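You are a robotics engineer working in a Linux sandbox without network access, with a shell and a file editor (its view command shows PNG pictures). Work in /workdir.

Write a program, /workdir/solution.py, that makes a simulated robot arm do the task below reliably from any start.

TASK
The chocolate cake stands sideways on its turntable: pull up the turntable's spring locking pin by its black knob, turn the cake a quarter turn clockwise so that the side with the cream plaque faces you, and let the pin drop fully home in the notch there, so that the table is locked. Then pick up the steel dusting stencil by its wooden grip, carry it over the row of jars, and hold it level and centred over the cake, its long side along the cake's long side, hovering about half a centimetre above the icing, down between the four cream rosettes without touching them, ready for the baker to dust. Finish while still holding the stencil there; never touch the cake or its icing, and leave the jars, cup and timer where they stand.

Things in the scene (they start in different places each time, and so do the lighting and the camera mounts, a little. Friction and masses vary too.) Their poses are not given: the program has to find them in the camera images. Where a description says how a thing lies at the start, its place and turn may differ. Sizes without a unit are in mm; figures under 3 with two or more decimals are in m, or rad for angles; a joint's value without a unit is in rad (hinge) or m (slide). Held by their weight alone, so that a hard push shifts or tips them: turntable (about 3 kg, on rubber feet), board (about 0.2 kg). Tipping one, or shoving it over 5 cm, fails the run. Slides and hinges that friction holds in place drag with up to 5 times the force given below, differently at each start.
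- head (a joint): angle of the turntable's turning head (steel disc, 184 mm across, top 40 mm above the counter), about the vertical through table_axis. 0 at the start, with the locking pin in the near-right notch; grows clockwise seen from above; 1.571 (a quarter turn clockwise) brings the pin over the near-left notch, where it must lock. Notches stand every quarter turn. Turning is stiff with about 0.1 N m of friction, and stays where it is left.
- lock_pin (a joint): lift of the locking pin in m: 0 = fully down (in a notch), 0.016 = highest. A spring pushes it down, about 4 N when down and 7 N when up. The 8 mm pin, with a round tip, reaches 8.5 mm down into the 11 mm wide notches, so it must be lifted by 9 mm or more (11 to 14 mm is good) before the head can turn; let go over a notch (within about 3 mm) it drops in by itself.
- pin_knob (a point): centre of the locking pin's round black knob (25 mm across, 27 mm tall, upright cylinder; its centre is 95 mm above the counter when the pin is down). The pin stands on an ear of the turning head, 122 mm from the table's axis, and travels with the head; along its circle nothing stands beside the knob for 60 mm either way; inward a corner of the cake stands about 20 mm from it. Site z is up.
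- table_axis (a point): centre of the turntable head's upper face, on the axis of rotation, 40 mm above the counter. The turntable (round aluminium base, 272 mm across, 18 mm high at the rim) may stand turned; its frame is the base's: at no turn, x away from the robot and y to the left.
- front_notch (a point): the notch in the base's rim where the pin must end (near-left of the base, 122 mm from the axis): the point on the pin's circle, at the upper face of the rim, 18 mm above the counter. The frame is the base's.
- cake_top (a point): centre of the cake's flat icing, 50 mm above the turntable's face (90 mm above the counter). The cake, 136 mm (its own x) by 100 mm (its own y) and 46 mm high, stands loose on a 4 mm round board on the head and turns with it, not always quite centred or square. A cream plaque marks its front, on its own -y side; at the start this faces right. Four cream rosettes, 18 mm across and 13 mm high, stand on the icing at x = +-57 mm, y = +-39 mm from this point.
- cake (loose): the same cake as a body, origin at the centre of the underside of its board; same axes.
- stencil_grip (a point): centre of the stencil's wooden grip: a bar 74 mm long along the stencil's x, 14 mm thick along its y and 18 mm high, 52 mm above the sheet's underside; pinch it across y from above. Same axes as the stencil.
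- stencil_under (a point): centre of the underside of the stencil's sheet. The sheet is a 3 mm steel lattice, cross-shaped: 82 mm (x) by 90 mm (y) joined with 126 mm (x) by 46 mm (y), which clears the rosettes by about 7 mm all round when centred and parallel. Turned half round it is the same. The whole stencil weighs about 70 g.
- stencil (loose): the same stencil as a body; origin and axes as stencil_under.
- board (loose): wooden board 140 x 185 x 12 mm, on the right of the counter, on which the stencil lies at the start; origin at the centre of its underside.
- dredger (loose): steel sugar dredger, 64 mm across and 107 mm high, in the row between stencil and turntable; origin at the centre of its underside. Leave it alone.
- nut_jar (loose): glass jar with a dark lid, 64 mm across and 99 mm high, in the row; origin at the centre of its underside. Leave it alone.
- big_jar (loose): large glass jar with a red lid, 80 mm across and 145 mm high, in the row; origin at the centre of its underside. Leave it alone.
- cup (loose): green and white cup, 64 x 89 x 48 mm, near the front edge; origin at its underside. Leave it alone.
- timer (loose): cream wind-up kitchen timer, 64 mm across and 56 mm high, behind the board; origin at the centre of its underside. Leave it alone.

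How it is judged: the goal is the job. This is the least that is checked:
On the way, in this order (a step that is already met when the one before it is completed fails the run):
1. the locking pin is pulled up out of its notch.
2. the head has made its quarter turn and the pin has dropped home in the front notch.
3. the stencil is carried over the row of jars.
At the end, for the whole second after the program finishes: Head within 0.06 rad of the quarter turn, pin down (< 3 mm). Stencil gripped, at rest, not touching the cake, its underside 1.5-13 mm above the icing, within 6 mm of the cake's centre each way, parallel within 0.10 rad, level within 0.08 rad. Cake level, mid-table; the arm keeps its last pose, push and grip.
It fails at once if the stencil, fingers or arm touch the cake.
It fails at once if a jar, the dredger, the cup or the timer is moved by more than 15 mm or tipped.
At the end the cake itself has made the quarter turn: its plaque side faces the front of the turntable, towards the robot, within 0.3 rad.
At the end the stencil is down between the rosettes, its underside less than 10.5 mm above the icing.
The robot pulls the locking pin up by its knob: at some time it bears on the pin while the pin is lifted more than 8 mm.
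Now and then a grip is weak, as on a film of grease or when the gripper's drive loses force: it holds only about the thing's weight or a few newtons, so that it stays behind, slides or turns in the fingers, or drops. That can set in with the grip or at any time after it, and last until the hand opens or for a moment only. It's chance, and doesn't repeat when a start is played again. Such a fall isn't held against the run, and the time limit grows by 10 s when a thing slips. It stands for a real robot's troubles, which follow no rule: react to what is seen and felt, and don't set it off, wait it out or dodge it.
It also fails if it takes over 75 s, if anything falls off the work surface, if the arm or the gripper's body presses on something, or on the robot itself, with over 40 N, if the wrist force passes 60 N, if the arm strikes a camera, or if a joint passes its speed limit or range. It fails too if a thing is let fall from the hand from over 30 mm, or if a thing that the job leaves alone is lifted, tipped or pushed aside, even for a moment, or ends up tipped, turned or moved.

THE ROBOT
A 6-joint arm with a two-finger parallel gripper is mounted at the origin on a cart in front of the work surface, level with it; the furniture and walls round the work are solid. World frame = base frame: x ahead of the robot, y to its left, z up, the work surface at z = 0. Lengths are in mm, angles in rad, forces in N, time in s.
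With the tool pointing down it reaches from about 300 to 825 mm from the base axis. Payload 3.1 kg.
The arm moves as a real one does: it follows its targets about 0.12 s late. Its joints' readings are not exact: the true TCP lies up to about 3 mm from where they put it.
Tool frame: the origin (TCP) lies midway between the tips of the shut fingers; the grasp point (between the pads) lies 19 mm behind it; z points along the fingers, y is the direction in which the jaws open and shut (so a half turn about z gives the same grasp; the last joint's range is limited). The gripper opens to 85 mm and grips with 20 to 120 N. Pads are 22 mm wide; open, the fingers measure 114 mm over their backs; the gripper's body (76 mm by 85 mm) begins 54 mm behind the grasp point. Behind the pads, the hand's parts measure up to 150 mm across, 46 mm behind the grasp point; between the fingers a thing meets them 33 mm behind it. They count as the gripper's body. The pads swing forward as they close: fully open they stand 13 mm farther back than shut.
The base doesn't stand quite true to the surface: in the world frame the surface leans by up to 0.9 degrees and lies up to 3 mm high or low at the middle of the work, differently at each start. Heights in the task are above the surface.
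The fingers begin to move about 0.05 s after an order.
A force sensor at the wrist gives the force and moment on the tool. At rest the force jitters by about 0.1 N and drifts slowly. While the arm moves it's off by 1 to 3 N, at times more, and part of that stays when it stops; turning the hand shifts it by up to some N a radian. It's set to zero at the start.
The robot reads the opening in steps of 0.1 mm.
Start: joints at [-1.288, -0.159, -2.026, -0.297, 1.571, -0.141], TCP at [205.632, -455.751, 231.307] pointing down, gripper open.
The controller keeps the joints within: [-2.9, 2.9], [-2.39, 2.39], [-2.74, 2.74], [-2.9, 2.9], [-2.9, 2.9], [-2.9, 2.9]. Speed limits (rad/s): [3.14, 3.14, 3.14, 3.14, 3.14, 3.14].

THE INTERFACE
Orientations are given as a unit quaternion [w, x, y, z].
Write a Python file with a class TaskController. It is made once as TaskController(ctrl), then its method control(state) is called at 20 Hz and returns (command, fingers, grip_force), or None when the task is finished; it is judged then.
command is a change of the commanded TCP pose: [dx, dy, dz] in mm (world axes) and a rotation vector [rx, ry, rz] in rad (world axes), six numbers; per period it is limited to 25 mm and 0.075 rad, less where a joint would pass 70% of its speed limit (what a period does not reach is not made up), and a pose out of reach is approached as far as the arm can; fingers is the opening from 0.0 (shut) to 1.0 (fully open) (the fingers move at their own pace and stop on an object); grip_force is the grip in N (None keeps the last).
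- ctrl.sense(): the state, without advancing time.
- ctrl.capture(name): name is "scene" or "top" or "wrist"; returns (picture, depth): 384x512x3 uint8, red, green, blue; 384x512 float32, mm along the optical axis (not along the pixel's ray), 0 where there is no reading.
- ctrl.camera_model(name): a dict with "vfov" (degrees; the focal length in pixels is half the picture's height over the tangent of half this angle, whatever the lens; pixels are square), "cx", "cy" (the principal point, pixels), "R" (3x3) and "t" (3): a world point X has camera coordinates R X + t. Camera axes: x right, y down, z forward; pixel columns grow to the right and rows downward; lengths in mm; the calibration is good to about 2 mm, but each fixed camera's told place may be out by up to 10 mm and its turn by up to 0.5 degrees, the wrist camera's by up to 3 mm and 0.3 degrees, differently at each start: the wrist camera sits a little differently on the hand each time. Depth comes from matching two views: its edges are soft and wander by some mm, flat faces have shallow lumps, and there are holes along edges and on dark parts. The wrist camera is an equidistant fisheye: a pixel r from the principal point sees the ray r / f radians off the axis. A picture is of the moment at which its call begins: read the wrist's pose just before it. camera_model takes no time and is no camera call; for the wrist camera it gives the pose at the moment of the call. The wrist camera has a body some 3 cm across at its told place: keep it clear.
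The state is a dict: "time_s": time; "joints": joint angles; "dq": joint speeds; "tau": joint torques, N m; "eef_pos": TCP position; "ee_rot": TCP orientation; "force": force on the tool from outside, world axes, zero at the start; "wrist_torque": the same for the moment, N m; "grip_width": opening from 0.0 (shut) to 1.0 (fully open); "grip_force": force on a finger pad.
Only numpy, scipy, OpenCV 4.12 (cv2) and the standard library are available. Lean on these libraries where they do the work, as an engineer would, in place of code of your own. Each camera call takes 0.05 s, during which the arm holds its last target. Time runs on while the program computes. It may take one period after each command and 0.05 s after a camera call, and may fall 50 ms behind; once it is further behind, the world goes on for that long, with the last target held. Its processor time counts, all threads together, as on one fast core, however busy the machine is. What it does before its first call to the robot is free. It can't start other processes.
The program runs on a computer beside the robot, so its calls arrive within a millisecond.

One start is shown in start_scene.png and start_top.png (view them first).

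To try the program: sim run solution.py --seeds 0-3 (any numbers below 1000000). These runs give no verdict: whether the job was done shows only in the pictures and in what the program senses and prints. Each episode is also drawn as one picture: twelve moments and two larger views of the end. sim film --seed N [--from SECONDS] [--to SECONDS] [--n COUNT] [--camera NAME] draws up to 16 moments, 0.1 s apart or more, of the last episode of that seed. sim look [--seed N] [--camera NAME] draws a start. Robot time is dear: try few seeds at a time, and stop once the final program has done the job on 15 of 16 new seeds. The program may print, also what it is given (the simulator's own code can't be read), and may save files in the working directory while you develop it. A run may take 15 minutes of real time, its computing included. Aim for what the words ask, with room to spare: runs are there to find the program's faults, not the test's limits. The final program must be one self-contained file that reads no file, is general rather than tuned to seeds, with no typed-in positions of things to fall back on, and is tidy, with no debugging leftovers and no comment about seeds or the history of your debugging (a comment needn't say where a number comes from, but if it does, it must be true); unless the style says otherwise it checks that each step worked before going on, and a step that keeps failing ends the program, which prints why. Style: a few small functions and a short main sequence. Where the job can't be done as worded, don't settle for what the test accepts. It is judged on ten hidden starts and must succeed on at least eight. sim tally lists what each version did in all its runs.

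View /workdir/start_scene.png

View /workdir/start_top.png

```bash
cd /workdir; ls -la; sim --help; sim run --help; sim look --help; sim film --help; nproc; python3 -c "import cv2,scipy,numpy;print(cv2.__version__,scipy.__version__,numpy.__version__)"; python3 -c "import matplotlib"
```

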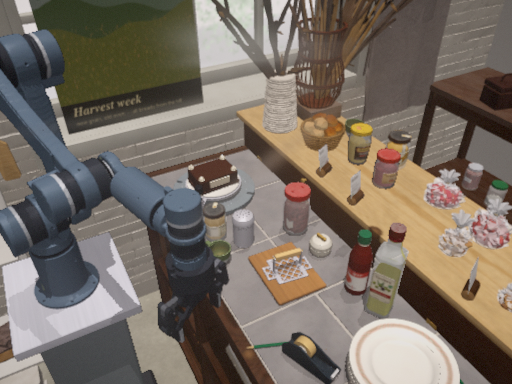

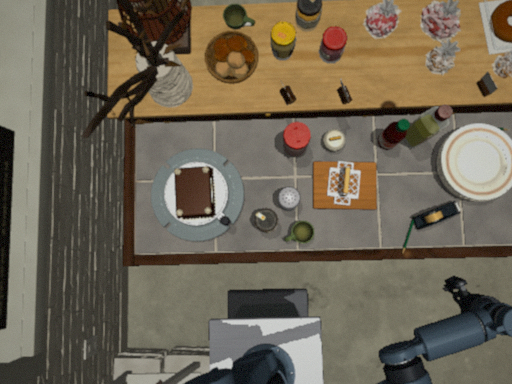

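```text
total 660
drwxr-xr-x  3 agent agent   4096 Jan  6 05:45 .
drwxr-xr-x 23 root  root    4096 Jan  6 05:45 ..
drwxr-xr-x  2 agent agent   4096 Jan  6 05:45 pics
-rw-r--r--  1 agent agent 323404 Jan  1  1970 start_scene.png
-rw-r--r--  1 agent agent 335916 Jan  1  1970 start_top.png
usage: sim [-h] {run,look,film,tally} ...

positional arguments:
  {run,look,film,tally}

options:
  -h, --help            show this help message and exit
usage: sim run [-h] [--seeds SEEDS] [--film] program

positional arguments:
  program

options:
  -h, --help     show this help message and exit
  --seeds SEEDS
  --film
usage: sim look [-h] [--seed SEED] [--camera CAMERA]

options:
  -h, --help       show this help message and exit
  --seed SEED
  --camera CAMERA
usage: sim film [-h] [--seed SEED] [--from START] [--to STOP] [--n N]
                [--camera CAMERA]

options:
  -h, --help       show this help message and exit
  --seed SEED
  --from START
  --to STOP
  --n N
  --camera CAMERA
4
4.12.0 1.16.1 2.3.5
Traceback (most recent call last):
  File "<string>", line 1, in <module>
    import matplotlib
ModuleNotFoundError: No module named 'matplotlib'
```

```bash
cd /workdir; ls -la . pics; sim tally; for s in 1 2 3 4; do sim look --seed $s --camera top; done; sim look --seed 1 --camera wrist; ls pics
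```

```text
.:
total 660
drwxr-xr-x  3 agent agent   4096 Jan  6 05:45 .
drwxr-xr-x 23 root  root    4096 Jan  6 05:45 ..
drwxr-xr-x  2 agent agent   4096 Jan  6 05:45 pics
-rw-r--r--  1 agent agent 323404 Jan  1  1970 start_scene.png
-rw-r--r--  1 agent agent 335916 Jan  1  1970 start_top.png

pics:
total 8
drwxr-xr-x 2 agent agent 4096 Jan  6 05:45 .
drwxr-xr-x 3 agent agent 4096 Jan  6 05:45 ..
no runs yet
picture: /workdir/pics/look_1.png
picture: /workdir/pics/look_2.png
picture: /workdir/pics/look_3.png
picture: /workdir/pics/look_4.png
picture: /workdir/pics/look_5.png
look_1.png
look_2.png
look_3.png
look_4.png
look_5.png
```

```bash
cd /workdir; python3 -c "
import cv2,numpy as np
I=[cv2.imread(f'pics/look_{i}.png') for i in range(1,6)]
print([i.shape for i in I])
cv2.imwrite('m.png',np.vstack([np.hstack(I[:2]),np.hstack(I[2:4])]))"
```

View /workdir/m.png

View /workdir/pics/look_5.png

```text
[(384, 512, 3), (384, 512, 3), (384, 512, 3), (384, 512, 3), (384, 512, 3)]
```

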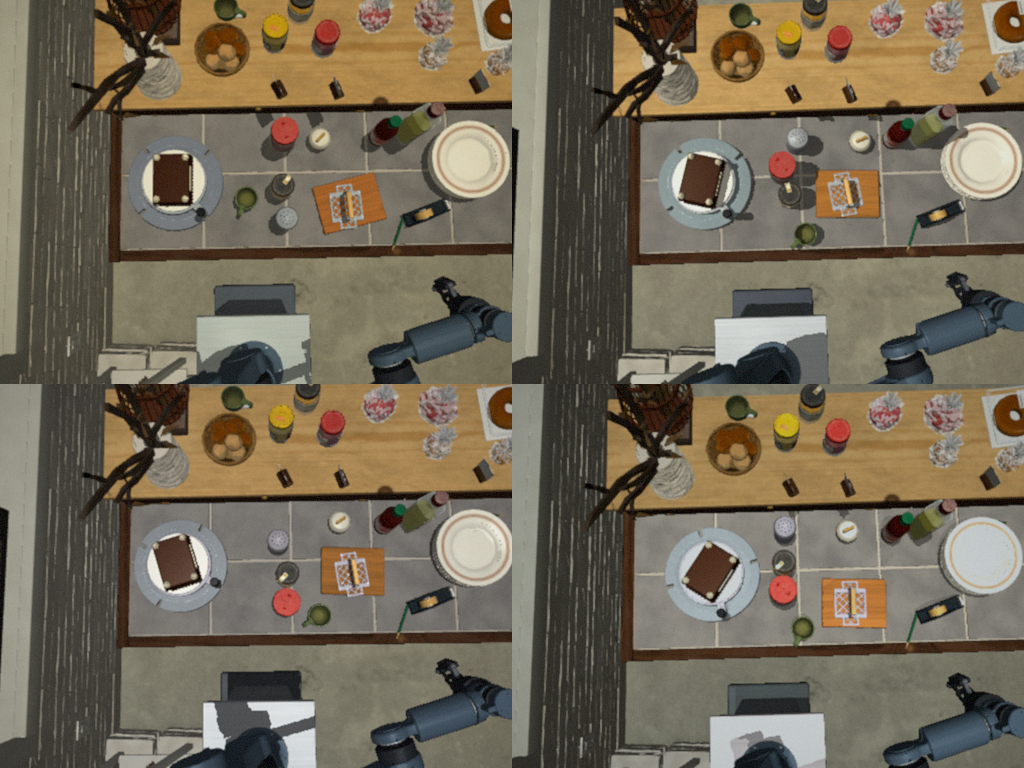

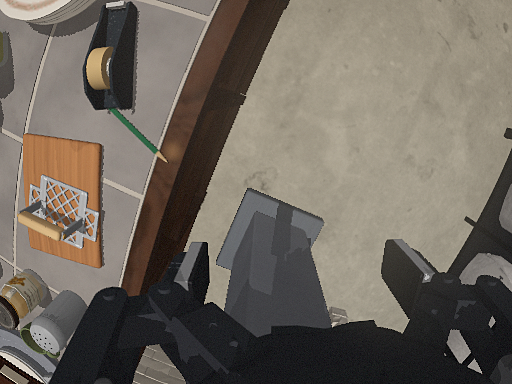

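```bash
cd /workdir; mkdir -p data; cat > probe0.py <<'E'
import numpy as np, pickle, os, glob
class TaskController:
    def __init__(s, c):
        s.c=c
    def control(s, st):
        d={'st':st}
        for n in ('top','scene','wrist'):
            d[n]=(s.c.camera_model(n),)+tuple(s.c.capture(n))
        k=int(abs(d['top'][0]['t'][0])*1000)
        print(k,st); 
        for n in ('top','scene','wrist'): print(n,d[n][0])
        pickle.dump(d,open(f'data/s_{k}.pkl','wb'))
        return None
E
sim run probe0.py --seeds 0-7 > o.txt; head -40 o.txt; grep -E "^ *[0-9]+ \{|seed" o.txt | cut -c1-100; ls data
```

```text
seed 0: ran (1.45 s)
  peaks (forces smoothed over 0.04 s; joint_speed as a share of its limit): {'wrist_N': 0.06, 'joint_speed': 0.0}
  printed:
    5538 {'time_s': 0.0, 'joints': array([-1.28665248, -0.15849588, -2.03288397, -0.28928764,  1.57217767,
           -0.14101472]), 'dq': array([ 7.56827737e-04, -1.65338325e-03, -3.00079250e-03, -1.63516063e-03,
           -2.53532892e-03, -4.04829029e-05]), 'tau': array([-3.84858736e-02, -2.31931013e+01,  1.82351170e+01, -4.44974261e+00,
           -3.39266665e-03,  1.39071738e-02]), 'eef_pos': array([ 205.42500487, -451.51825989,  226.05596971]), 'ee_rot': array([-0.00520471,  0.8403521 , -0.54199328, -0.00495369]), 'force': array([0., 0., 0.]), 'wrist_torque': array([-4.20564495e-05, -5.91747680e-04,  3.57954326e-04]), 'grip_force': 0.0, 'grip_width': 0.9997306791569086}
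    top {'vfov': 43.53312973810994, 'cx': 261.0172713899186, 'cy': 188.00049890242065, 'R': array([[-2.08298802e-04, -9.99978193e-01, -6.60080028e-03],
           [-9.90676821e-01,  1.10559825e-03, -1.36228533e-01],
           [ 1.36232861e-01,  6.51088360e-03, -9.90655448e-01]]), 't': array([  -5.53822537,  538.01357251, 1329.90339889])}
    scene {'vfov': 46.141992529809414, 'cx': 251.16358685399268, 'cy': 199.192957186731, 'R': array([[ 0.89543203, -0.44397474, -0.03298349],
           [-0.29193059, -0.52961409, -0.7964204 ],
           [ 0.33612202,  0.72276922, -0.60384322]]), 't': array([-462.56962388,  200.56186614, 1219.77717414])}
    wrist {'vfov': 63.63923052575678, 'cx': 258.4733754708369, 'cy': 190.3823079845964, 'R': array([[-0.91101884, -0.41235529, -0.00279169],
           [-0.39600166,  0.87296042,  0.28482063],
           [-0.11501026,  0.26058247, -0.95857677]]), 't': array([ 22.11859048, 438.57973987, 515.28386809])}
seed 1: ran (1.45 s)
  peaks (forces smoothed over 0.04 s; joint_speed as a share of its limit): {'wrist_N': 0.04, 'joint_speed': 0.0}
  printed:
    8365 {'time_s': 0.0, 'joints': array([-1.29166609, -0.15848627, -2.03288661, -0.28929745,  1.57105435,
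           -0.14099617]), 'dq': array([-5.58071694e-06, -3.90452732e-04, -2.07072395e-03,  9.16953579e-05,
            3.38106079e-03,  2.45058345e-03]), 'tau': array([  0.21442738, -23.38436969,  18.22734509,  -4.44019249,
             0.0486309 ,   0.03237788]), 'eef_pos': array([ 202.90798856, -452.61573494,  226.05160498]), 'ee_rot': array([-0.00479426,  0.83898812, -0.5441027 , -0.00531039]), 'force': array([0., 0., 0.]), 'wrist_torque': array([0.00685869, 0.0045722 , 0.00258443]), 'grip_force': 0.0, 'grip_width': 0.9997306791569086}
    top {'vfov': 43.53312973810994, 'cx': 261.0172713899186, 'cy': 188.00049890242065, 'R': array([[-0.01902363, -0.99981473,  0.00293327],
           [-0.99479714,  0.01863431, -0.10015691],
           [ 0.1000837 , -0.00482336, -0.99496733]]), 't': array([  -8.36558984,  500.19182793, 1338.765871  ])}
    scene {'vfov': 46.141992529809414, 'cx': 251.16358685399268, 'cy': 199.192957186731, 'R': array([[ 0.897828  , -0.44014725, -0.01323953],
           [-0.27921937, -0.54579778, -0.79002616],
           [ 0.34050174,  0.71300434, -0.61293016]]), 't': array([-489.81901828,  209.29903037, 1194.5760153 ])}
    wrist {'vfov': 63.63923052575678, 'cx': 258.4733754708369, 'cy': 190.3823079845964, 'R': array([[-0.91306803, -0.40780381, -0.00168137],
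           [-0.3913331 ,  0.87501538,  0.28496753],
           [-0.11473962,  0.26085271, -0.9585357 ]]), 't': array([ 21.59762944, 438.49056679, 515.33979972])}
seed 2: ran (1.45 s)
  peaks (forces smoothed over 0.04 s; joint_speed as a share of its limit): {'wrist_N': 0.05, 'joint_speed': 0.0}
  printed:
    770 {'time_s': 0.0, 'joints': array([-1.28566881, -0.15848761, -2.03289216, -0.28928565,  1.57242476,
           -0.14099072]), 'dq': array([-0.00058628, -0.00214864,  0.00105896,  0.00097249,  0.00167333,
           -0.00225365]), 'tau': array([-9.59468832e-02, -2.32385966e+01,  1.82443846e+01, -4.45425147e+00,
           -3.46980143e-03, -2.51623263e-02]), 'eef_pos': array([ 205.92324644, -451.29660879,  226.04713066]), 'ee_rot': array([-0.00530167,  0.84061146, -0.54159065, -0.00488245]), 'force': array([0., 0., 0.]), 'wrist_torque': array([-0.00010529,  0.00099642,  0.00075139]), 'grip_force': 0.0, 'grip_width': 0.9997306791569086}
    top {'vfov': 43.53312973810994, 'cx': 261.0172713899186, 'cy': 188.00049890242065, 'R': array([[-0.0298078 , -0.99938865, -0.01827066],
seed 0: ran (1.45 s)
    5538 {'time_s': 0.0, 'joints': array([-1.28665248, -0.15849588, -2.03288397, -0.28928764,  1.572
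seed 1: ran (1.45 s)
    8365 {'time_s': 0.0, 'joints': array([-1.29166609, -0.15848627, -2.03288661, -0.28929745,  1.571
seed 2: ran (1.45 s)
    770 {'time_s': 0.0, 'joints': array([-1.28566881, -0.15848761, -2.03289216, -0.28928565,  1.5724
seed 3: ran (1.45 s)
    15059 {'time_s': 0.0, 'joints': array([-1.28322246, -0.15326035, -2.03282416, -0.28929404,  1.57
seed 4: ran (1.45 s)
    7718 {'time_s': 0.0, 'joints': array([-1.29119284, -0.15848713, -2.03288768, -0.28928159,  1.571
seed 5: ran (1.45 s)
    9831 {'time_s': 0.0, 'joints': array([-1.28583223, -0.15849612, -2.03289113, -0.28930377,  1.572
seed 6: ran (1.45 s)
    41988 {'time_s': 0.0, 'joints': array([-1.29087986, -0.15849773, -2.03288405, -0.28929811,  1.57
seed 7: ran (1.45 s)
    35853 {'time_s': 0.0, 'joints': array([-1.28459312, -0.15851718, -2.02644607, -0.28910411,  1.57
s_15059.pkl
s_35853.pkl
s_41988.pkl
s_5538.pkl
s_770.pkl
s_7718.pkl
s_8365.pkl
s_9831.pkl
```

```bash
cd /workdir; i=0; for k in 5538 8365 770 15059 7718 9831 41988 35853; do mv data/s_$k.pkl data/start$i.pkl; i=$((i+1)); done
cat > u.py <<'E'
import numpy as np, cv2, pickle
from scipy.spatial.transform import Rotation as Rot
np.set_printoptions(precision=3,suppress=True,linewidth=160)
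def rays(m,fish):
    f=192/np.tan(np.radians(m['vfov'])/2)
    u,v=np.meshgrid(np.arange(512),np.arange(384))
    x=(u-m['cx'])/f;y=(v-m['cy'])/f
    if fish:
        r=np.hypot(x,y)+1e-9; k=np.tan(r)/r; x=x*k;y=y*k
    return np.dstack([x,y,np.ones_like(x)])
def cloud(m,d,fish=False):
    return (rays(m,fish)*d[...,None]-m['t'])@m['R']
def zcol(z,lo,hi,valid):
    c=cv2.applyColorMap(np.clip((z-lo)/(hi-lo)*255,0,255).astype(np.uint8),cv2.COLORMAP_TURBO); c[~valid]=0; return c
E
python3 -c "
from u import *
rows=[]
for i in range(4):
    d=pickle.load(open(f'data/start{i+4}.pkl','rb'))
    m,im,dp=d['top'];P=cloud(m,dp)
    a=np.hstack([im[100:270,100:440,::-1],zcol(P[...,2],-20,160,dp>0)[100:270,100:440]])
    rows.append(cv2.resize(a,None,fx=2,fy=2,interpolation=cv2.INTER_NEAREST))
    m=d['wrist'][0];st=d['st'];R=Rot.from_quat(st['ee_rot'],scalar_first=True).as_matrix()
    print(R.T@(-m['R'].T@m['t']-st['eef_pos']));print(R.T@m['R'].T)
print(R)
cv2.imwrite('m.png',np.vstack(rows))
"
```

View /workdir/m.png

```text
[  69.123  -20.605 -143.946]
[[-0.    -0.962 -0.271]
 [ 1.    -0.     0.001]
 [-0.001 -0.271  0.962]]
[  69.127  -20.596 -143.939]
[[-0.    -0.962 -0.271]
 [ 1.    -0.     0.001]
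 [-0.001 -0.271  0.962]]
[  69.124  -20.614 -143.94 ]
[[-0.    -0.962 -0.271]
 [ 1.    -0.     0.001]
 [-0.001 -0.271  0.962]]
[  69.141  -20.597 -143.995]
[[-0.    -0.962 -0.271]
 [ 1.    -0.     0.001]
 [-0.001 -0.271  0.962]]
[[ 0.414 -0.91  -0.   ]
 [-0.91  -0.414  0.008]
 [-0.008 -0.003 -1.   ]]
```

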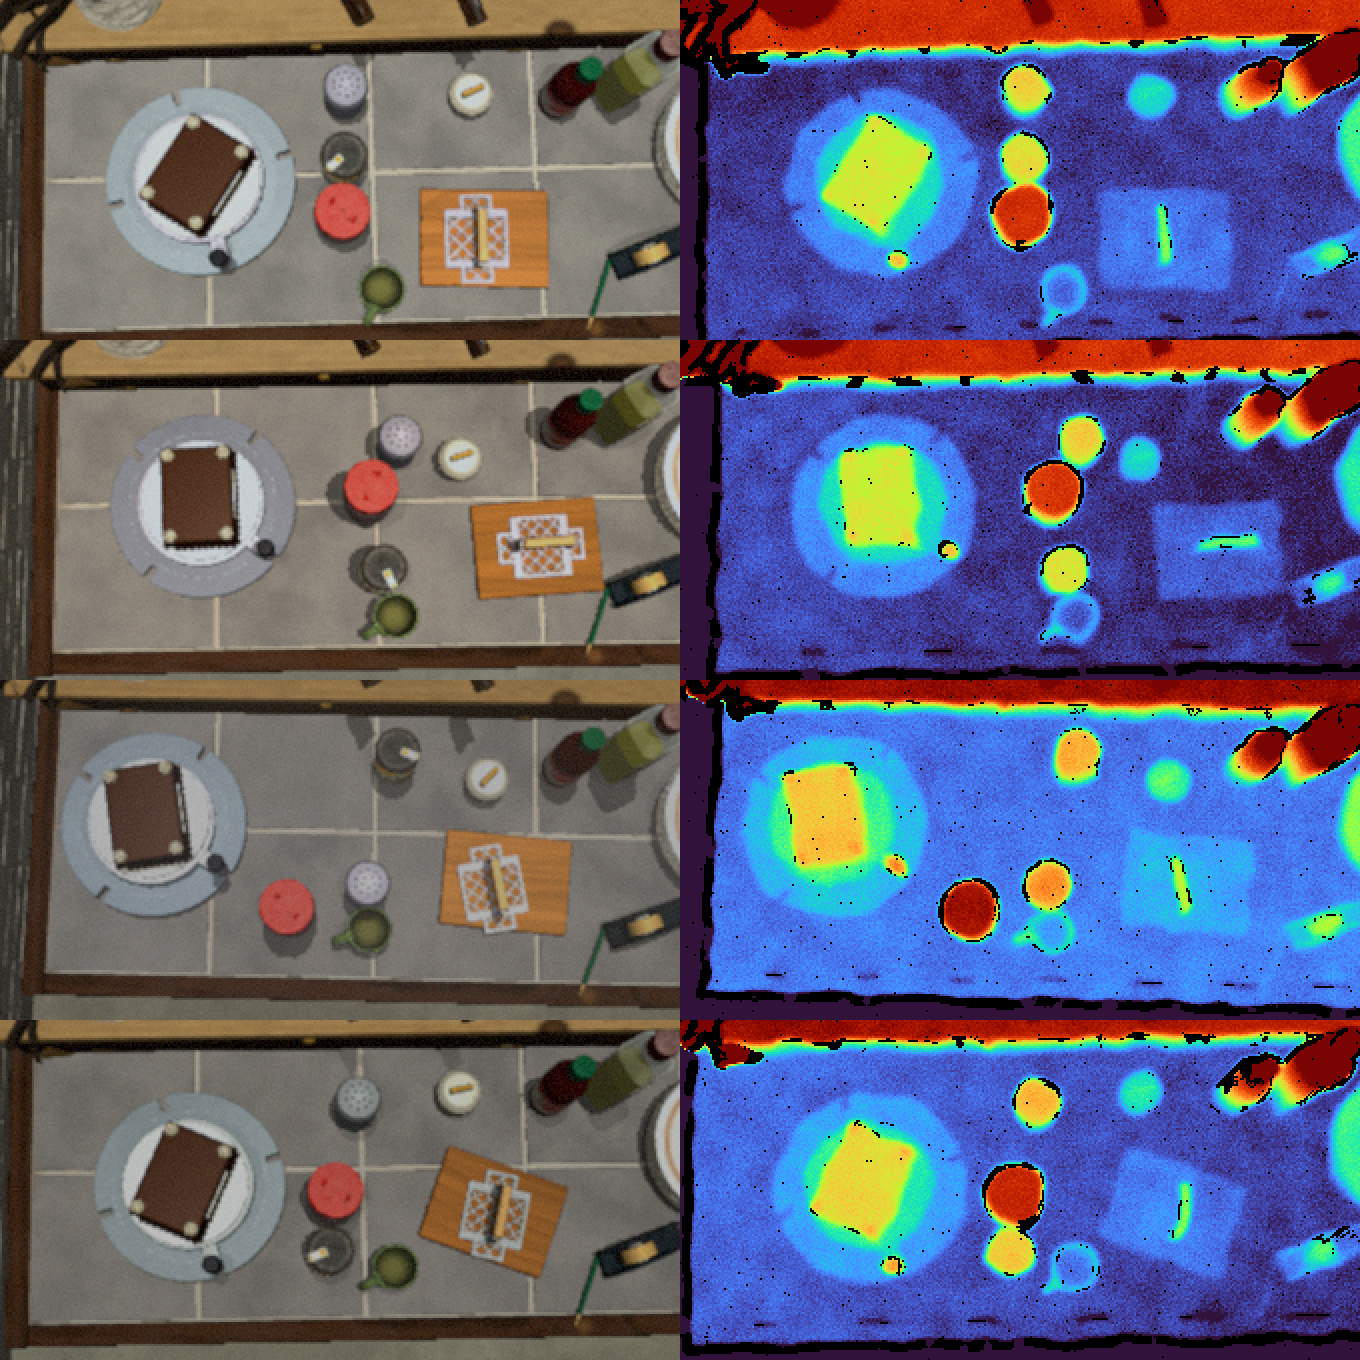

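```bash
cd /workdir; cat > t1.py <<'E'
from u import *
from scipy import ndimage as ni
rows=[]
for i in range(8):
    d=pickle.load(open(f'data/start{i}.pkl','rb'))
    m,im,dp=d['top'];P=cloud(m,dp)
    r=np.hypot(P[...,0],P[...,1])
    ok=(dp>0)&(P[...,0]>300)&(r<850)
    Q=P[ok&(abs(P[...,2])<30)]
    A=np.c_[Q[:,:2],np.ones(len(Q))];c=np.array([0,0,np.median(Q[:,2])])
    for tol in (12,8,6,4,4,4):
        k=abs(A@c-Q[:,2])<tol;c=np.linalg.lstsq(A[k],Q[k,2],rcond=None)[0]
    H=P[...,2]-P[...,:2]@c[:2]-c[2]
    print(i,'plane',c*[1000,1000,1],k.mean(),np.std((A@c-Q[:,2])[k]))
    L,n=ni.label(ok&(H>48)&(H<125))
    hsv=cv2.cvtColor(im,cv2.COLOR_RGB2HSV)
    for j in range(1,n+1):
        k=L==j
        if k.sum()<15: continue
        rc=cv2.minAreaRect(P[k][:,:2].astype(np.float32))
        print('  ',k.sum(),np.round(rc[0]),np.round(rc[1]),round(rc[2]),np.percentile(H[k],[50,90]).round(),np.median(hsv[k],0))
    if i<1:
        for nm in('top','scene'):
            m,im,dp=d[nm];P=cloud(m,dp)[dp>0]
            G=np.full((300,400),-100.);ix=(299-(P[:,0]/4)).astype(int);iy=(200-P[:,1]/4).astype(int)
            k=(ix>=0)&(ix<300)&(iy>=0)&(iy<400);np.maximum.at(G,(ix[k],iy[k]),P[k,2])
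            g=cv2.resize(zcol(G,0,700,G>-100),None,fx=2,fy=2,interpolation=0)
            g[::50]=90;g[:,::50]=90
            rows.append(g)
cv2.imwrite('m.png',np.hstack(rows))
E
python3 t1.py
```

View /workdir/m.png

```text
0 plane [-2.978  8.306 10.072] 0.5908588006785829 2.124752468432932
   228 [727. -45.] [173.  13.] 88 [ 80. 115.] [ 17. 149.  29.]
   57 [ 728. -166.] [44. 14.] 79 [ 73. 119.] [ 17. 135.  34.]
   110 [727. 236.] [ 17. 106.] 4 [ 75. 120.] [ 16.  146.5  31. ]
   126 [726. 123.] [ 16. 129.] 0 [ 69. 108.] [ 14.  148.   27.5]
   309 [ 724. -332.] [ 17. 241.] 0 [ 75. 114.] [ 14. 153.  27.]
   474 [ 659. -404.] [ 62. 118.] 2 [ 93. 119.] [ 22.5 112.   83. ]
   63 [663. -86.] [20. 38.] 60 [51. 54.] [ 21.  64. 176.]
   492 [634.   7.] [68. 64.] 24 [ 96. 100.] [22. 38. 74.]
   1559 [ 537. -581.] [215. 112.] 43 [56. 62.] [ 24.  30. 198.]
   2250 [523. 206.] [157. 130.] 8 [90. 95.] [ 11. 119.  81.]
   2246 [438. 667.] [ 87. 276.] 88 [58. 65.] [ 28.  29. 158.]
   119 [ 536. -275.] [15. 80.] 62 [64. 72.] [ 16. 129. 195.]
   54 [ 552. -622.] [37. 21.] 79 [51. 53.] [ 25.   28.5 208. ]
   507 [459. -42.] [ 76. 102.] 66 [ 99. 108.] [ 90.   8. 147.]
   87 [453. 106.] [35. 25.] 27 [ 87. 105.] [98. 16. 46.]
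   116 [ 429. -481.] [41. 28.] 90 [59. 69.] [ 19.  137.  168.5]
1 plane [-12.953   4.794   1.639] 0.5558273512870925 2.118886689319582
   159 [ 714. -410.] [97. 11.] 89 [ 78. 112.] [ 13. 163.  23.]
   193 [ 715. -152.] [165.  17.] 90 [ 76. 119.] [ 14. 168.  23.]
   154 [ 717. -302.] [112.  12.] 89 [ 81. 118.] [ 15.  161.5  24. ]
   171 [716.   5.] [ 15. 144.] 0 [ 79. 114.] [ 17. 166.  26.]
   114 [715. 243.] [ 14. 140.] 3 [ 71. 114.] [ 16.  166.5  22. ]
   55 [716. 140.] [12. 55.] 4 [ 78. 114.] [ 15. 168.  26.]
   232 [ 641. -414.] [63. 59.] 28 [ 91. 119.] [ 27. 129.  68.]
   243 [ 640. -352.] [57. 41.] 33 [ 90. 119.] [  7. 172.  45.]
   203 [625. -75.] [81. 48.] 65 [ 92. 117.] [ 9. 74. 66.]
   1581 [ 535. -574.] [216. 123.] 43 [56. 61.] [ 22.  47. 209.]
   35 [ 638. -189.] [15. 29.] 50 [51. 54.] [ 20.  95. 169.]
   2267 [528. 229.] [155. 146.] 2 [89. 94.] [ 12. 159.  62.]
   1608 [428. 672.] [256.  69.] 2 [59. 65.] [ 25.  45. 162.]
   459 [501. -78.] [62. 65.] 18 [ 99. 103.] [21. 50. 71.]
   132 [ 448. -263.] [74. 16.] 4 [64. 72.] [ 18. 145. 190.]
   78 [440. 152.] [30. 26.] 80 [ 87. 109.] [75.  14.5 41.5]
   406 [412. -87.] [64. 60.] 57 [101. 107.] [ 42.  11. 138.]
   114 [ 414. -469.] [40. 28.] 88 [59. 65.] [ 19. 146. 158.]
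2 plane [ 3.84  13.681  0.728] 0.5589263451243064 2.1330113208617485
   97 [ 731. -391.] [13. 88.] 2 [ 76. 107.] [ 14. 150.  22.]
   514 [ 729. -126.] [ 21. 449.] 0 [ 76. 115.] [ 17. 161.  22.]
   108 [728. 150.] [13. 96.] 0 [ 79. 116.] [ 15.  162.5  22. ]
   99 [723. 251.] [ 24. 103.] 2 [ 76. 119.] [ 16. 170.  21.]
   471 [ 654. -411.] [131.  58.] 82 [ 89. 119.] [ 26. 101.  77.]
   386 [653. -91.] [60. 57.] 86 [101. 109.] [ 45.    5.  146.5]
   79 [ 659. -277.] [34. 29.] 77 [51. 55.] [ 21.  50. 187.]
   1510 [ 543. -577.] [210. 109.] 43 [58. 63.] [ 23.  35. 205.]
   2170 [545. 184.] [142. 165.] 69 [90. 95.] [ 11. 131.  79.]
   68 [ 580. -589.] [28. 37.] 32 [50. 53.] [ 25.  31. 222.]
   607 [519. -54.] [116.  84.] 8 [ 98. 106.] [20. 42. 72.]
   2189 [433. 671.] [ 87. 267.] 89 [58. 65.] [ 27.  34. 164.]
   130 [ 501. -234.] [77. 17.] 10 [66. 74.] [ 18.  133.  215.5]
   80 [454. 112.] [32. 23.] 23 [ 81. 104.] [60. 16. 49.]
   128 [ 429. -483.] [43. 32.] 72 [60. 69.] [ 19. 139. 177.]
3 plane [12.662 -2.187 -7.262] 0.5578849233858437 2.1350691477208015
   178 [ 723. -281.] [ 15. 134.] 2 [ 77. 115.] [ 16.  143.5  26. ]
   123 [ 723. -400.] [13. 88.] 0 [ 75. 112.] [ 15. 153.  26.]
   178 [ 722. -142.] [133.  16.] 89 [ 77. 116.] [ 16. 145.  24.]
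   73 [719. -40.] [49. 13.] 88 [ 82. 115.] [ 18. 160.  30.]
   310 [720. 151.] [ 18. 299.] 1 [ 78. 118.] [ 15.  143.5  27. ]
   217 [ 667. -446.] [81. 50.] 8 [ 90. 117.] [ 28. 111.  70.]
   230 [ 644. -379.] [58. 41.] 55 [ 91. 120.] [  6.  142.   56.5]
   116 [ 654. -254.] [30. 42.] 77 [52. 56.] [ 22.  35. 201.]
   16 [ 644. -495.] [ 1. 46.] 26 [ 91. 121.] [ 18.   19.5 115. ]
   1433 [ 534. -587.] [209. 106.] 43 [57. 61.] [ 22.  26. 198.]
   377 [596. -72.] [57. 66.] 81 [ 99. 108.] [137.  10. 144.]
   2077 [539. 222.] [159. 130.] 20 [89. 95.] [ 11. 109.  86.]
   2511 [441. 661.] [ 91. 281.] 90 [59. 68.] [ 28.  25. 158.]
   119 [ 508. -288.] [78. 15.] 8 [65. 73.] [ 17. 123. 217.]
   435 [506. -93.] [67. 61.] 33 [ 95. 100.] [21. 30. 77.]
   81 [484. 110.] [34. 28.] 15 [ 82. 105.] [113.  14.  67.]
   56 [416. -59.] [57. 16.] 10 [ 94. 119.] [  3. 117.  98.]
   115 [ 418. -490.] [29. 35.] 38 [58. 66.] [ 19. 134. 158.]
4 plane [-11.865  -1.83   -3.165] 0.5452544641844213 2.1254988616736563
   174 [ 714. -364.] [137.  14.] 87 [ 75. 114.] [ 16. 153.  22.]
   79 [ 713. -263.] [11. 76.] 6 [ 67. 114.] [ 15. 182.  19.]
   222 [ 715. -118.] [194.  14.] 90 [ 75. 114.] [ 16.  172.5  19. ]
   102 [715.  26.] [12. 89.] 0 [ 79. 115.] [ 16.5 163.   20. ]
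   107 [715. 124.] [ 14. 104.] 1 [ 82. 120.] [ 18. 160.  23.]
   73 [714. 217.] [71. 14.] 88 [ 75. 114.] [ 16. 188.  17.]
   51 [716. 287.] [50. 11.] 87 [ 71. 111.] [ 16. 158.  20.]
   425 [658. -64.] [61. 67.] 50 [ 99. 106.] [124.  14. 163.]
   223 [ 636. -435.] [67. 35.] 52 [ 93. 119.] [ 30. 119.  59.]
   240 [ 635. -367.] [61. 41.] 46 [ 89. 119.] [  6.  156.   48.5]
   53 [ 652. -242.] [14. 45.] 25 [51. 54.] [ 21.  58. 180.]
   1807 [ 527. -583.] [215. 123.] 43 [56. 61.] [ 78.   9. 200.]
   2227 [541. 146.] [134. 160.] 54 [90. 95.] [ 11. 139.  82.]
   507 [543. -56.] [65. 98.] 87 [ 96. 102.] [22. 35. 84.]
   41 [ 533. -641.] [29. 19.] 11 [51. 52.] [ 90.   8. 200.]
   1839 [435. 665.] [ 71. 269.] 90 [59. 64.] [ 35.  21. 150.]
   20 [505.  86.] [13. 16.] 43 [50. 52.] [ 90.    9.  208.5]
   132 [ 448. -248.] [78. 15.] 1 [65. 72.] [ 20.  117.  199.5]
   50 [453. -72.] [16. 59.] 48 [ 99. 121.] [13.  32.5 80.5]
   54 [458. -20.] [54. 10.] 32 [102. 122.] [12. 27. 85.]
   102 [ 412. -482.] [38. 26.] 76 [58. 65.] [ 21. 131. 190.]
   77 [423. 121.] [27. 22.] 85 [ 89. 107.] [99. 24. 48.]
5 plane [  1.382  12.434 -10.684] 0.5386828868873552 2.120587240241444
   162 [ 720. -211.] [121.  15.] 90 [ 74. 116.] [ 15.  180.5  18. ]
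   50 [ 719. -296.] [10. 52.] 8 [ 84. 118.] [ 15.  192.   19.5]
   76 [ 721. -368.] [67. 14.] 86 [ 75. 109.] [ 15.  163.5  19. ]
   57 [ 716. -426.] [53. 14.] 81 [ 77. 118.] [ 12. 237.  15.]
   191 [719. -53.] [ 17. 146.] 1 [ 83. 119.] [ 18. 183.  18.]
   102 [722. 238.] [ 26. 118.] 8 [ 78. 117.] [ 18.  155.   22.5]
   93 [721.  68.] [66. 12.] 88 [ 81. 122.] [ 17. 168.  20.]
   61 [718. 154.] [48. 12.] 86 [ 76. 112.] [ 17. 191.  14.]
   395 [ 648. -408.] [ 52. 116.] 3 [ 92. 118.] [ 25. 133.  48.]
   435 [ 631. -137.] [61. 73.] 81 [ 99. 108.] [163.  14. 155.]
   15 [ 641. -485.] [ 3. 51.] 32 [100. 123.] [ 19.  43. 106.]
   1507 [ 534. -583.] [212. 113.] 43 [57. 62.] [ 66.  13. 198.]
   2128 [555. 154.] [163. 131.] 4 [89. 94.] [ 11. 137.  86.]
   56 [ 608. -225.] [18. 32.] 0 [52. 55.] [ 21.   39.5 185.5]
   22 [551. -56.] [31.  4.] 6 [ 96. 116.] [  3. 167. 133.]
   2262 [435. 670.] [ 90. 271.] 88 [58. 65.] [ 35.  17. 149.]
   106 [521. -92.] [62. 19.] 89 [ 91. 117.] [10.  55.5 61.5]
   136 [ 481. -342.] [17. 83.] 2 [66. 73.] [ 21.  119.5 191.5]
   56 [474.  52.] [19. 24.] 16 [ 94. 109.] [113.5  14.5  60. ]
   428 [ 443. -109.] [62. 64.] 80 [ 95. 100.] [21. 43. 85.]
   96 [ 419. -485.] [26. 37.] 2 [58. 67.] [ 20.  138.  188.5]
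6 plane [-8.519 -2.39  10.739] 0.5732077239882611 2.13966984649306
   65 [720. 268.] [13. 61.] 2 [ 77. 121.] [15. 98. 33.]
   89 [721. 177.] [90. 14.] 89 [ 80. 114.] [17. 97. 39.]
   719 [ 723. -131.] [ 18. 541.] 1 [ 77. 117.] [ 16. 106.  40.]
   64 [ 724. -417.] [ 7. 46.] 6 [ 84. 120.] [ 16.  113.5  37. ]
   482 [ 660. -133.] [62. 79.] 77 [ 95. 101.] [20. 32. 77.]
   211 [ 651. -438.] [65. 42.] 36 [ 92. 117.] [28. 97. 61.]
   169 [ 643. -369.] [52. 21.] 42 [ 93. 120.] [  8. 104.  48.]
   2027 [557. 226.] [162. 127.] 13 [90. 96.] [10. 96. 80.]
   1436 [ 538. -584.] [218. 103.] 43 [56. 61.] [ 40.   4. 172.]
   69 [ 627. -261.] [27. 32.] 57 [51. 55.] [ 20.   9. 162.]
   2144 [436. 664.] [274.  91.] 2 [58. 65.] [ 27.  23. 132.]
   99 [495. 125.] [42. 25.] 71 [ 85. 105.] [120.  12.  60.]
   125 [ 477. -282.] [75. 15.] 10 [65. 73.] [ 21. 104. 174.]
   432 [470. -93.] [64. 66.] 56 [100. 107.] [132.  14. 155.]
   88 [412.   6.] [39. 77.] 26 [ 96. 121.] [10. 29. 77.]
   118 [ 426. -486.] [28. 45.] 1 [59. 66.] [ 20.  125.  153.5]
   24 [348. 692.] [19. 11.] 71 [50. 53.] [ 26.   22.5 131. ]
7 plane [13.504 13.298 -9.973] 0.5595036014130385 2.1229919199403042
   96 [ 727. -273.] [70. 13.] 86 [ 75. 115.] [ 17. 170.  19.]
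   124 [ 728. -386.] [ 13. 102.] 3 [ 85. 116.] [ 17.  160.5  19. ]
   232 [722. -84.] [ 19. 189.] 0 [ 76. 116.] [ 17. 182.  15.]
   61 [ 725. -209.] [15. 58.] 3 [ 68. 113.] [ 16. 204.  14.]
   133 [722. 257.] [ 18. 111.] 3 [ 79. 114.] [ 18. 170.  16.]
   151 [723. 101.] [157.  17.] 89 [ 72. 113.] [ 18. 182.  17.]
   178 [ 654. -427.] [58. 51.] 24 [ 92. 118.] [ 28. 123.  47.]
   417 [641. -92.] [60. 62.] 53 [100. 106.] [ 72.   9. 128.]
   53 [ 659. -241.] [19. 41.] 6 [51. 54.] [ 21.  75. 156.]
   125 [ 643. -372.] [52. 19.] 63 [ 89. 119.] [  6. 183.  36.]
   1434 [ 541. -582.] [212. 106.] 43 [57. 61.] [ 30.  13. 181.]
   2224 [532. 152.] [133. 158.] 66 [90. 95.] [ 11. 127.  73.]
   50 [ 556. -611.] [21. 41.] 18 [50. 53.] [ 75.    3.5 183. ]
   1465 [435. 651.] [270.  51.] 1 [61. 66.] [ 30.  25. 136.]
   134 [ 486. -295.] [19. 77.] 79 [65. 71.] [ 17.  138.  171.5]
   511 [446. -38.] [105.  62.] 46 [ 97. 104.] [23. 33. 66.]
   121 [ 429. -488.] [37. 31.] 89 [59. 67.] [ 20. 139. 148.]
   55 [416. 112.] [27. 20.] 66 [ 98. 110.] [97. 16. 50.]
```

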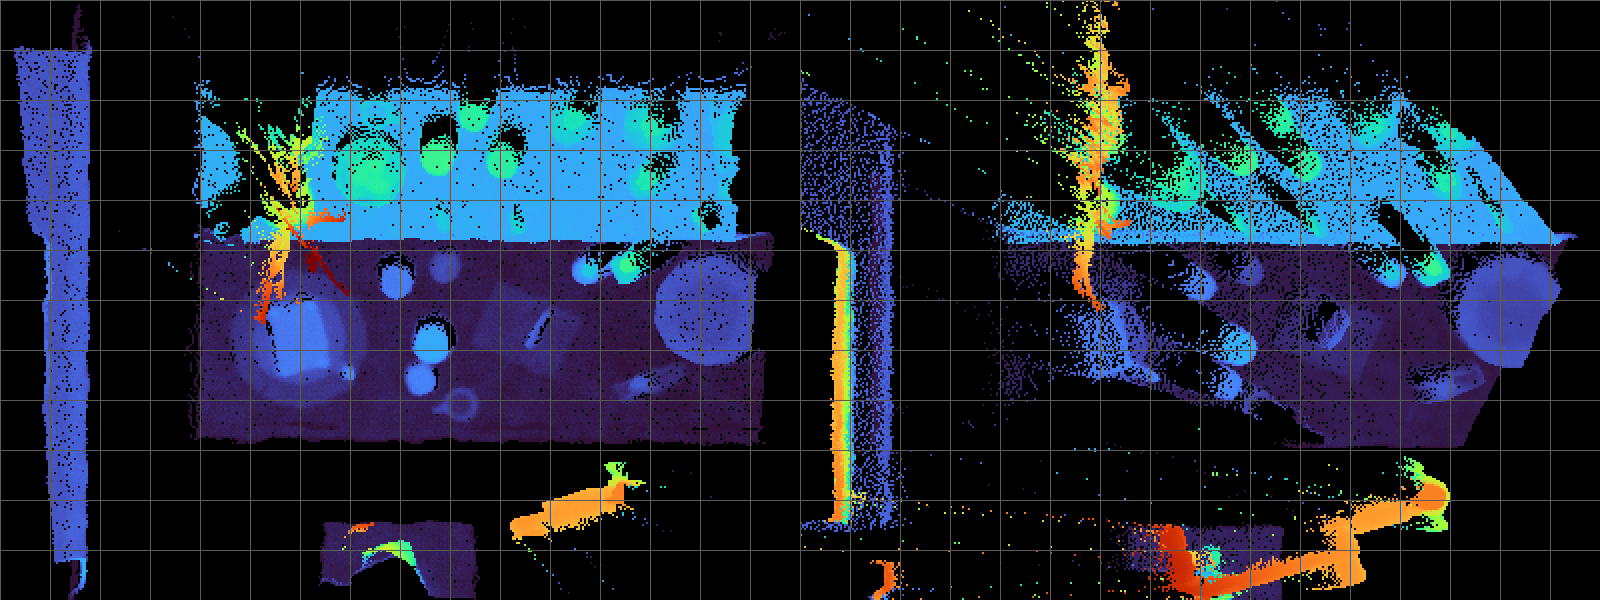

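```bash
cd /workdir; python3 -c "
from u import *
for i in (0,4):
  d=pickle.load(open(f'data/start{i}.pkl','rb'))
  m,im,dp=d['top'];P=cloud(m,dp)[dp>0]
  for x in range(520,720,20):
    k=(P[:,0]>x)&(P[:,0]<x+20)&(P[:,2]>200)&(P[:,1]>0)&(P[:,1]<400)
    if k.any(): print(x,k.sum(),np.percentile(P[k,2],[5,25,50]).round(),np.percentile(P[k,1],[5,50,95]).round())
  k=(P[:,0]<330)&(P[:,1]<-380)&(P[:,2]>100);print('wrist',P[k,2].max(), P[k&(P[:,2]>480)].min(0),P[k&(P[:,2]>480)].max(0))
  k=(P[:,0]<700)&(P[:,0]>560)&(P[:,1]<-200)&(P[:,2]>170);print('bottles',P[k].min(0),P[k].max(0))
"
cat > probe1.py <<'E'
import numpy as np, pickle, cv2
from scipy import ndimage as ni
from scipy.spatial.transform import Rotation as Rot
def down(y): return Rot.from_euler('z',y)*Rot.from_euler('x',np.pi)
class TaskController:
    def __init__(s, c):
        s.c=c; s.g=s.run(); s.log=[]; s.shots=[]
    def control(s, st):
        s.st=st
        r=next(s.g,None)
        s.log.append((st,s.p.copy(),s.yaw))
        return r
    def go(s,p,yaw,f=1.,v=250):
        p=np.array(p,float);p0=s.p.copy();y0=s.yaw
        n=int(max(np.linalg.norm(p-p0)/v,abs(yaw-y0)/0.8,.4)*20)+1
        for i in range(1,n+1):
            a=(1-np.cos(np.pi*i/n))/2
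            q=p0+a*(p-p0);y=y0+a*(yaw-y0)
            c=np.r_[q-s.p,0,0,y-s.yaw];s.p=q;s.yaw=y
            yield c,f,40
        for i in range(14): yield np.zeros(6),f,40
    def shot(s):
        st=s.c.sense();m=s.c.camera_model('wrist');s.shots.append((st,m)+tuple(s.c.capture('wrist')))
        print(st['time_s'],(st['eef_pos']-s.p).round(2),(Rot.from_quat(st['ee_rot'],scalar_first=True)*down(s.yaw).inv()).as_rotvec().round(4),st['joints'].round(2),st['force'].round(2))
    def run(s):
        s.p=s.st['eef_pos'].copy();R=Rot.from_quat(s.st['ee_rot'],scalar_first=True).as_matrix();s.yaw=np.arctan2(R[1,0],R[0,0])
        m=s.c.camera_model('top');im,dp=s.c.capture('top')
        f=192/np.tan(np.radians(m['vfov'])/2);u,v=np.meshgrid(np.arange(512),np.arange(384))
        P=(np.dstack([(u-m['cx'])/f,(v-m['cy'])/f,u*0+1])*dp[...,None]-m['t'])@m['R']
        ok=(dp>0)&(P[...,0]>300)&(P[...,0]<690)&(abs(P[...,1])<420)
        H=P[...,2]-np.median(P[ok][:,2])
        L,n=ni.label(ok&(H>48)&(H<125))
        for j in range(1,n+1):
            k=L==j
            if k.sum()<60: continue
            rc=cv2.minAreaRect(P[k][:,:2].astype(np.float32))
            if k.sum()>1800: cake=np.median(P[k],0)[:2]
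            if min(rc[1])<22 and 68<max(rc[1])<90 and np.median(H[k])<72:
                g=np.array(rc[0]);ga=np.radians(rc[2])+(np.pi/2 if rc[1][0]<rc[1][1] else 0);ga=(ga+np.pi/2)%np.pi-np.pi/2
        yield from s.go([380,-300,226],ga*.5-.4)
        yield from s.go([*g,170],ga);s.shot()
        yield from s.go([*g,110],ga);s.shot()
        yield from s.go([*g,210],ga);s.shot()
        yield from s.go([cake[0]-40,cake[1]-20,210],0);s.shot()
        yield from s.go([cake[0]-50,cake[1]-50,170],.78);s.shot()
        yield from s.go([cake[0]-86,cake[1]-86,160],.78);s.shot()
        yield from s.go([cake[0],cake[1],160],0);s.shot()
        yield from s.go([cake[0]+1,cake[1]+1,159],0,f=.17);s.shot()
        pickle.dump((s.shots,s.log),open(f'data/p_{int(abs(m["t"][0])*1000)}.pkl','wb'))
E
sim run probe1.py --seeds 2
```

```text
540 25 [596. 617. 622.] [270. 273. 284.]
560 64 [585. 602. 611.] [268. 271. 285.]
580 77 [533. 577. 588.] [206. 265. 283.]
600 131 [515. 545. 563.] [103. 259. 280.]
620 106 [495. 519. 549.] [121. 239. 271.]
640 173 [469. 510. 528.] [142. 234. 260.]
660 297 [443. 482. 677.] [155. 185. 255.]
680 219 [421. 450. 469.] [165. 228. 255.]
700 165 [387. 423. 441.] [183. 230. 258.]
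wrist 525.5667653436157 [ 167.382 -458.403  480.041] [ 230.214 -380.038  525.567]
bottles [ 628.925 -507.532  170.686] [ 699.99  -365.453  272.75 ]
540 39 [576. 599. 605.] [278. 281. 299.]
560 57 [548. 578. 587.] [275. 278. 303.]
580 61 [503. 533. 556.] [223. 273. 288.]
600 152 [494. 509. 538.] [119. 269. 282.]
620 147 [471. 496. 531.] [140. 268. 289.]
640 228 [446. 481. 503.] [156. 245. 273.]
660 304 [419. 443. 480.] [166. 239. 265.]
680 186 [384. 417. 436.] [172. 237. 266.]
700 145 [340. 387. 402.] [197. 237. 260.]
wrist 511.6718154007736 [ 158.015 -460.201  480.005] [ 216.459 -380.136  511.672]
bottles [ 623.159 -485.394  170.062] [ 688.685 -361.918  262.027]
seed 2: ran (15.15 s)
  peaks (forces smoothed over 0.04 s; joint_speed as a share of its limit): {'wrist_N': 3.87, 'joint_speed': 0.45}
  printed:
    3.15 [-0.31 -4.63  5.49] [-0.0005 -0.0002 -0.0025] [-0.57  0.07 -1.98 -0.48  1.57 -0.75] [ 0.11 -0.01  0.08]
    4.35 [-0.09 -4.59  5.66] [-0.0006 -0.0006 -0.0023] [-0.57  0.18 -2.05 -0.66  1.57 -0.75] [-0.04  0.02  0.11]
    5.55 [-0.34 -4.26  4.81] [ 0.0008  0.0003 -0.0022] [-0.57  0.02 -1.91 -0.36  1.57 -0.75] [-0.24  0.05 -0.02]
    7.9 [-0.62 -3.69  5.18] [ 0.0004  0.0004 -0.0009] [ 0.17 -0.06 -1.99 -0.35  1.57  0.17] [-0.31 -0.06 -0.06]
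    9.65 [-0.21 -4.38  4.89] [ 0.0001  0.0008 -0.0025] [ 0.12 -0.06 -2.11 -0.48  1.57 -0.66] [-0.07 -0.03  0.19]
    10.85 [-0.19 -4.87  5.25] [-0.0004 -0.     -0.003 ] [ 0.05 -0.19 -2.25 -0.49  1.57 -0.73] [0.   0.1  0.02]
    12.6 [-0.32 -4.58  5.22] [-0.0004 -0.0002 -0.0022] [ 0.2   0.13 -1.94 -0.5   1.57  0.2 ] [-0.08 -0.12 -0.06]
    13.8 [-0.46 -4.44  5.12] [ 0.0001  0.0007 -0.0024] [ 0.2   0.14 -1.94 -0.5   1.57  0.2 ] [-0.03 -0.09  0.06]
seed 2 drawn, picture: /workdir/pics/film_9_2.png
1 run
```

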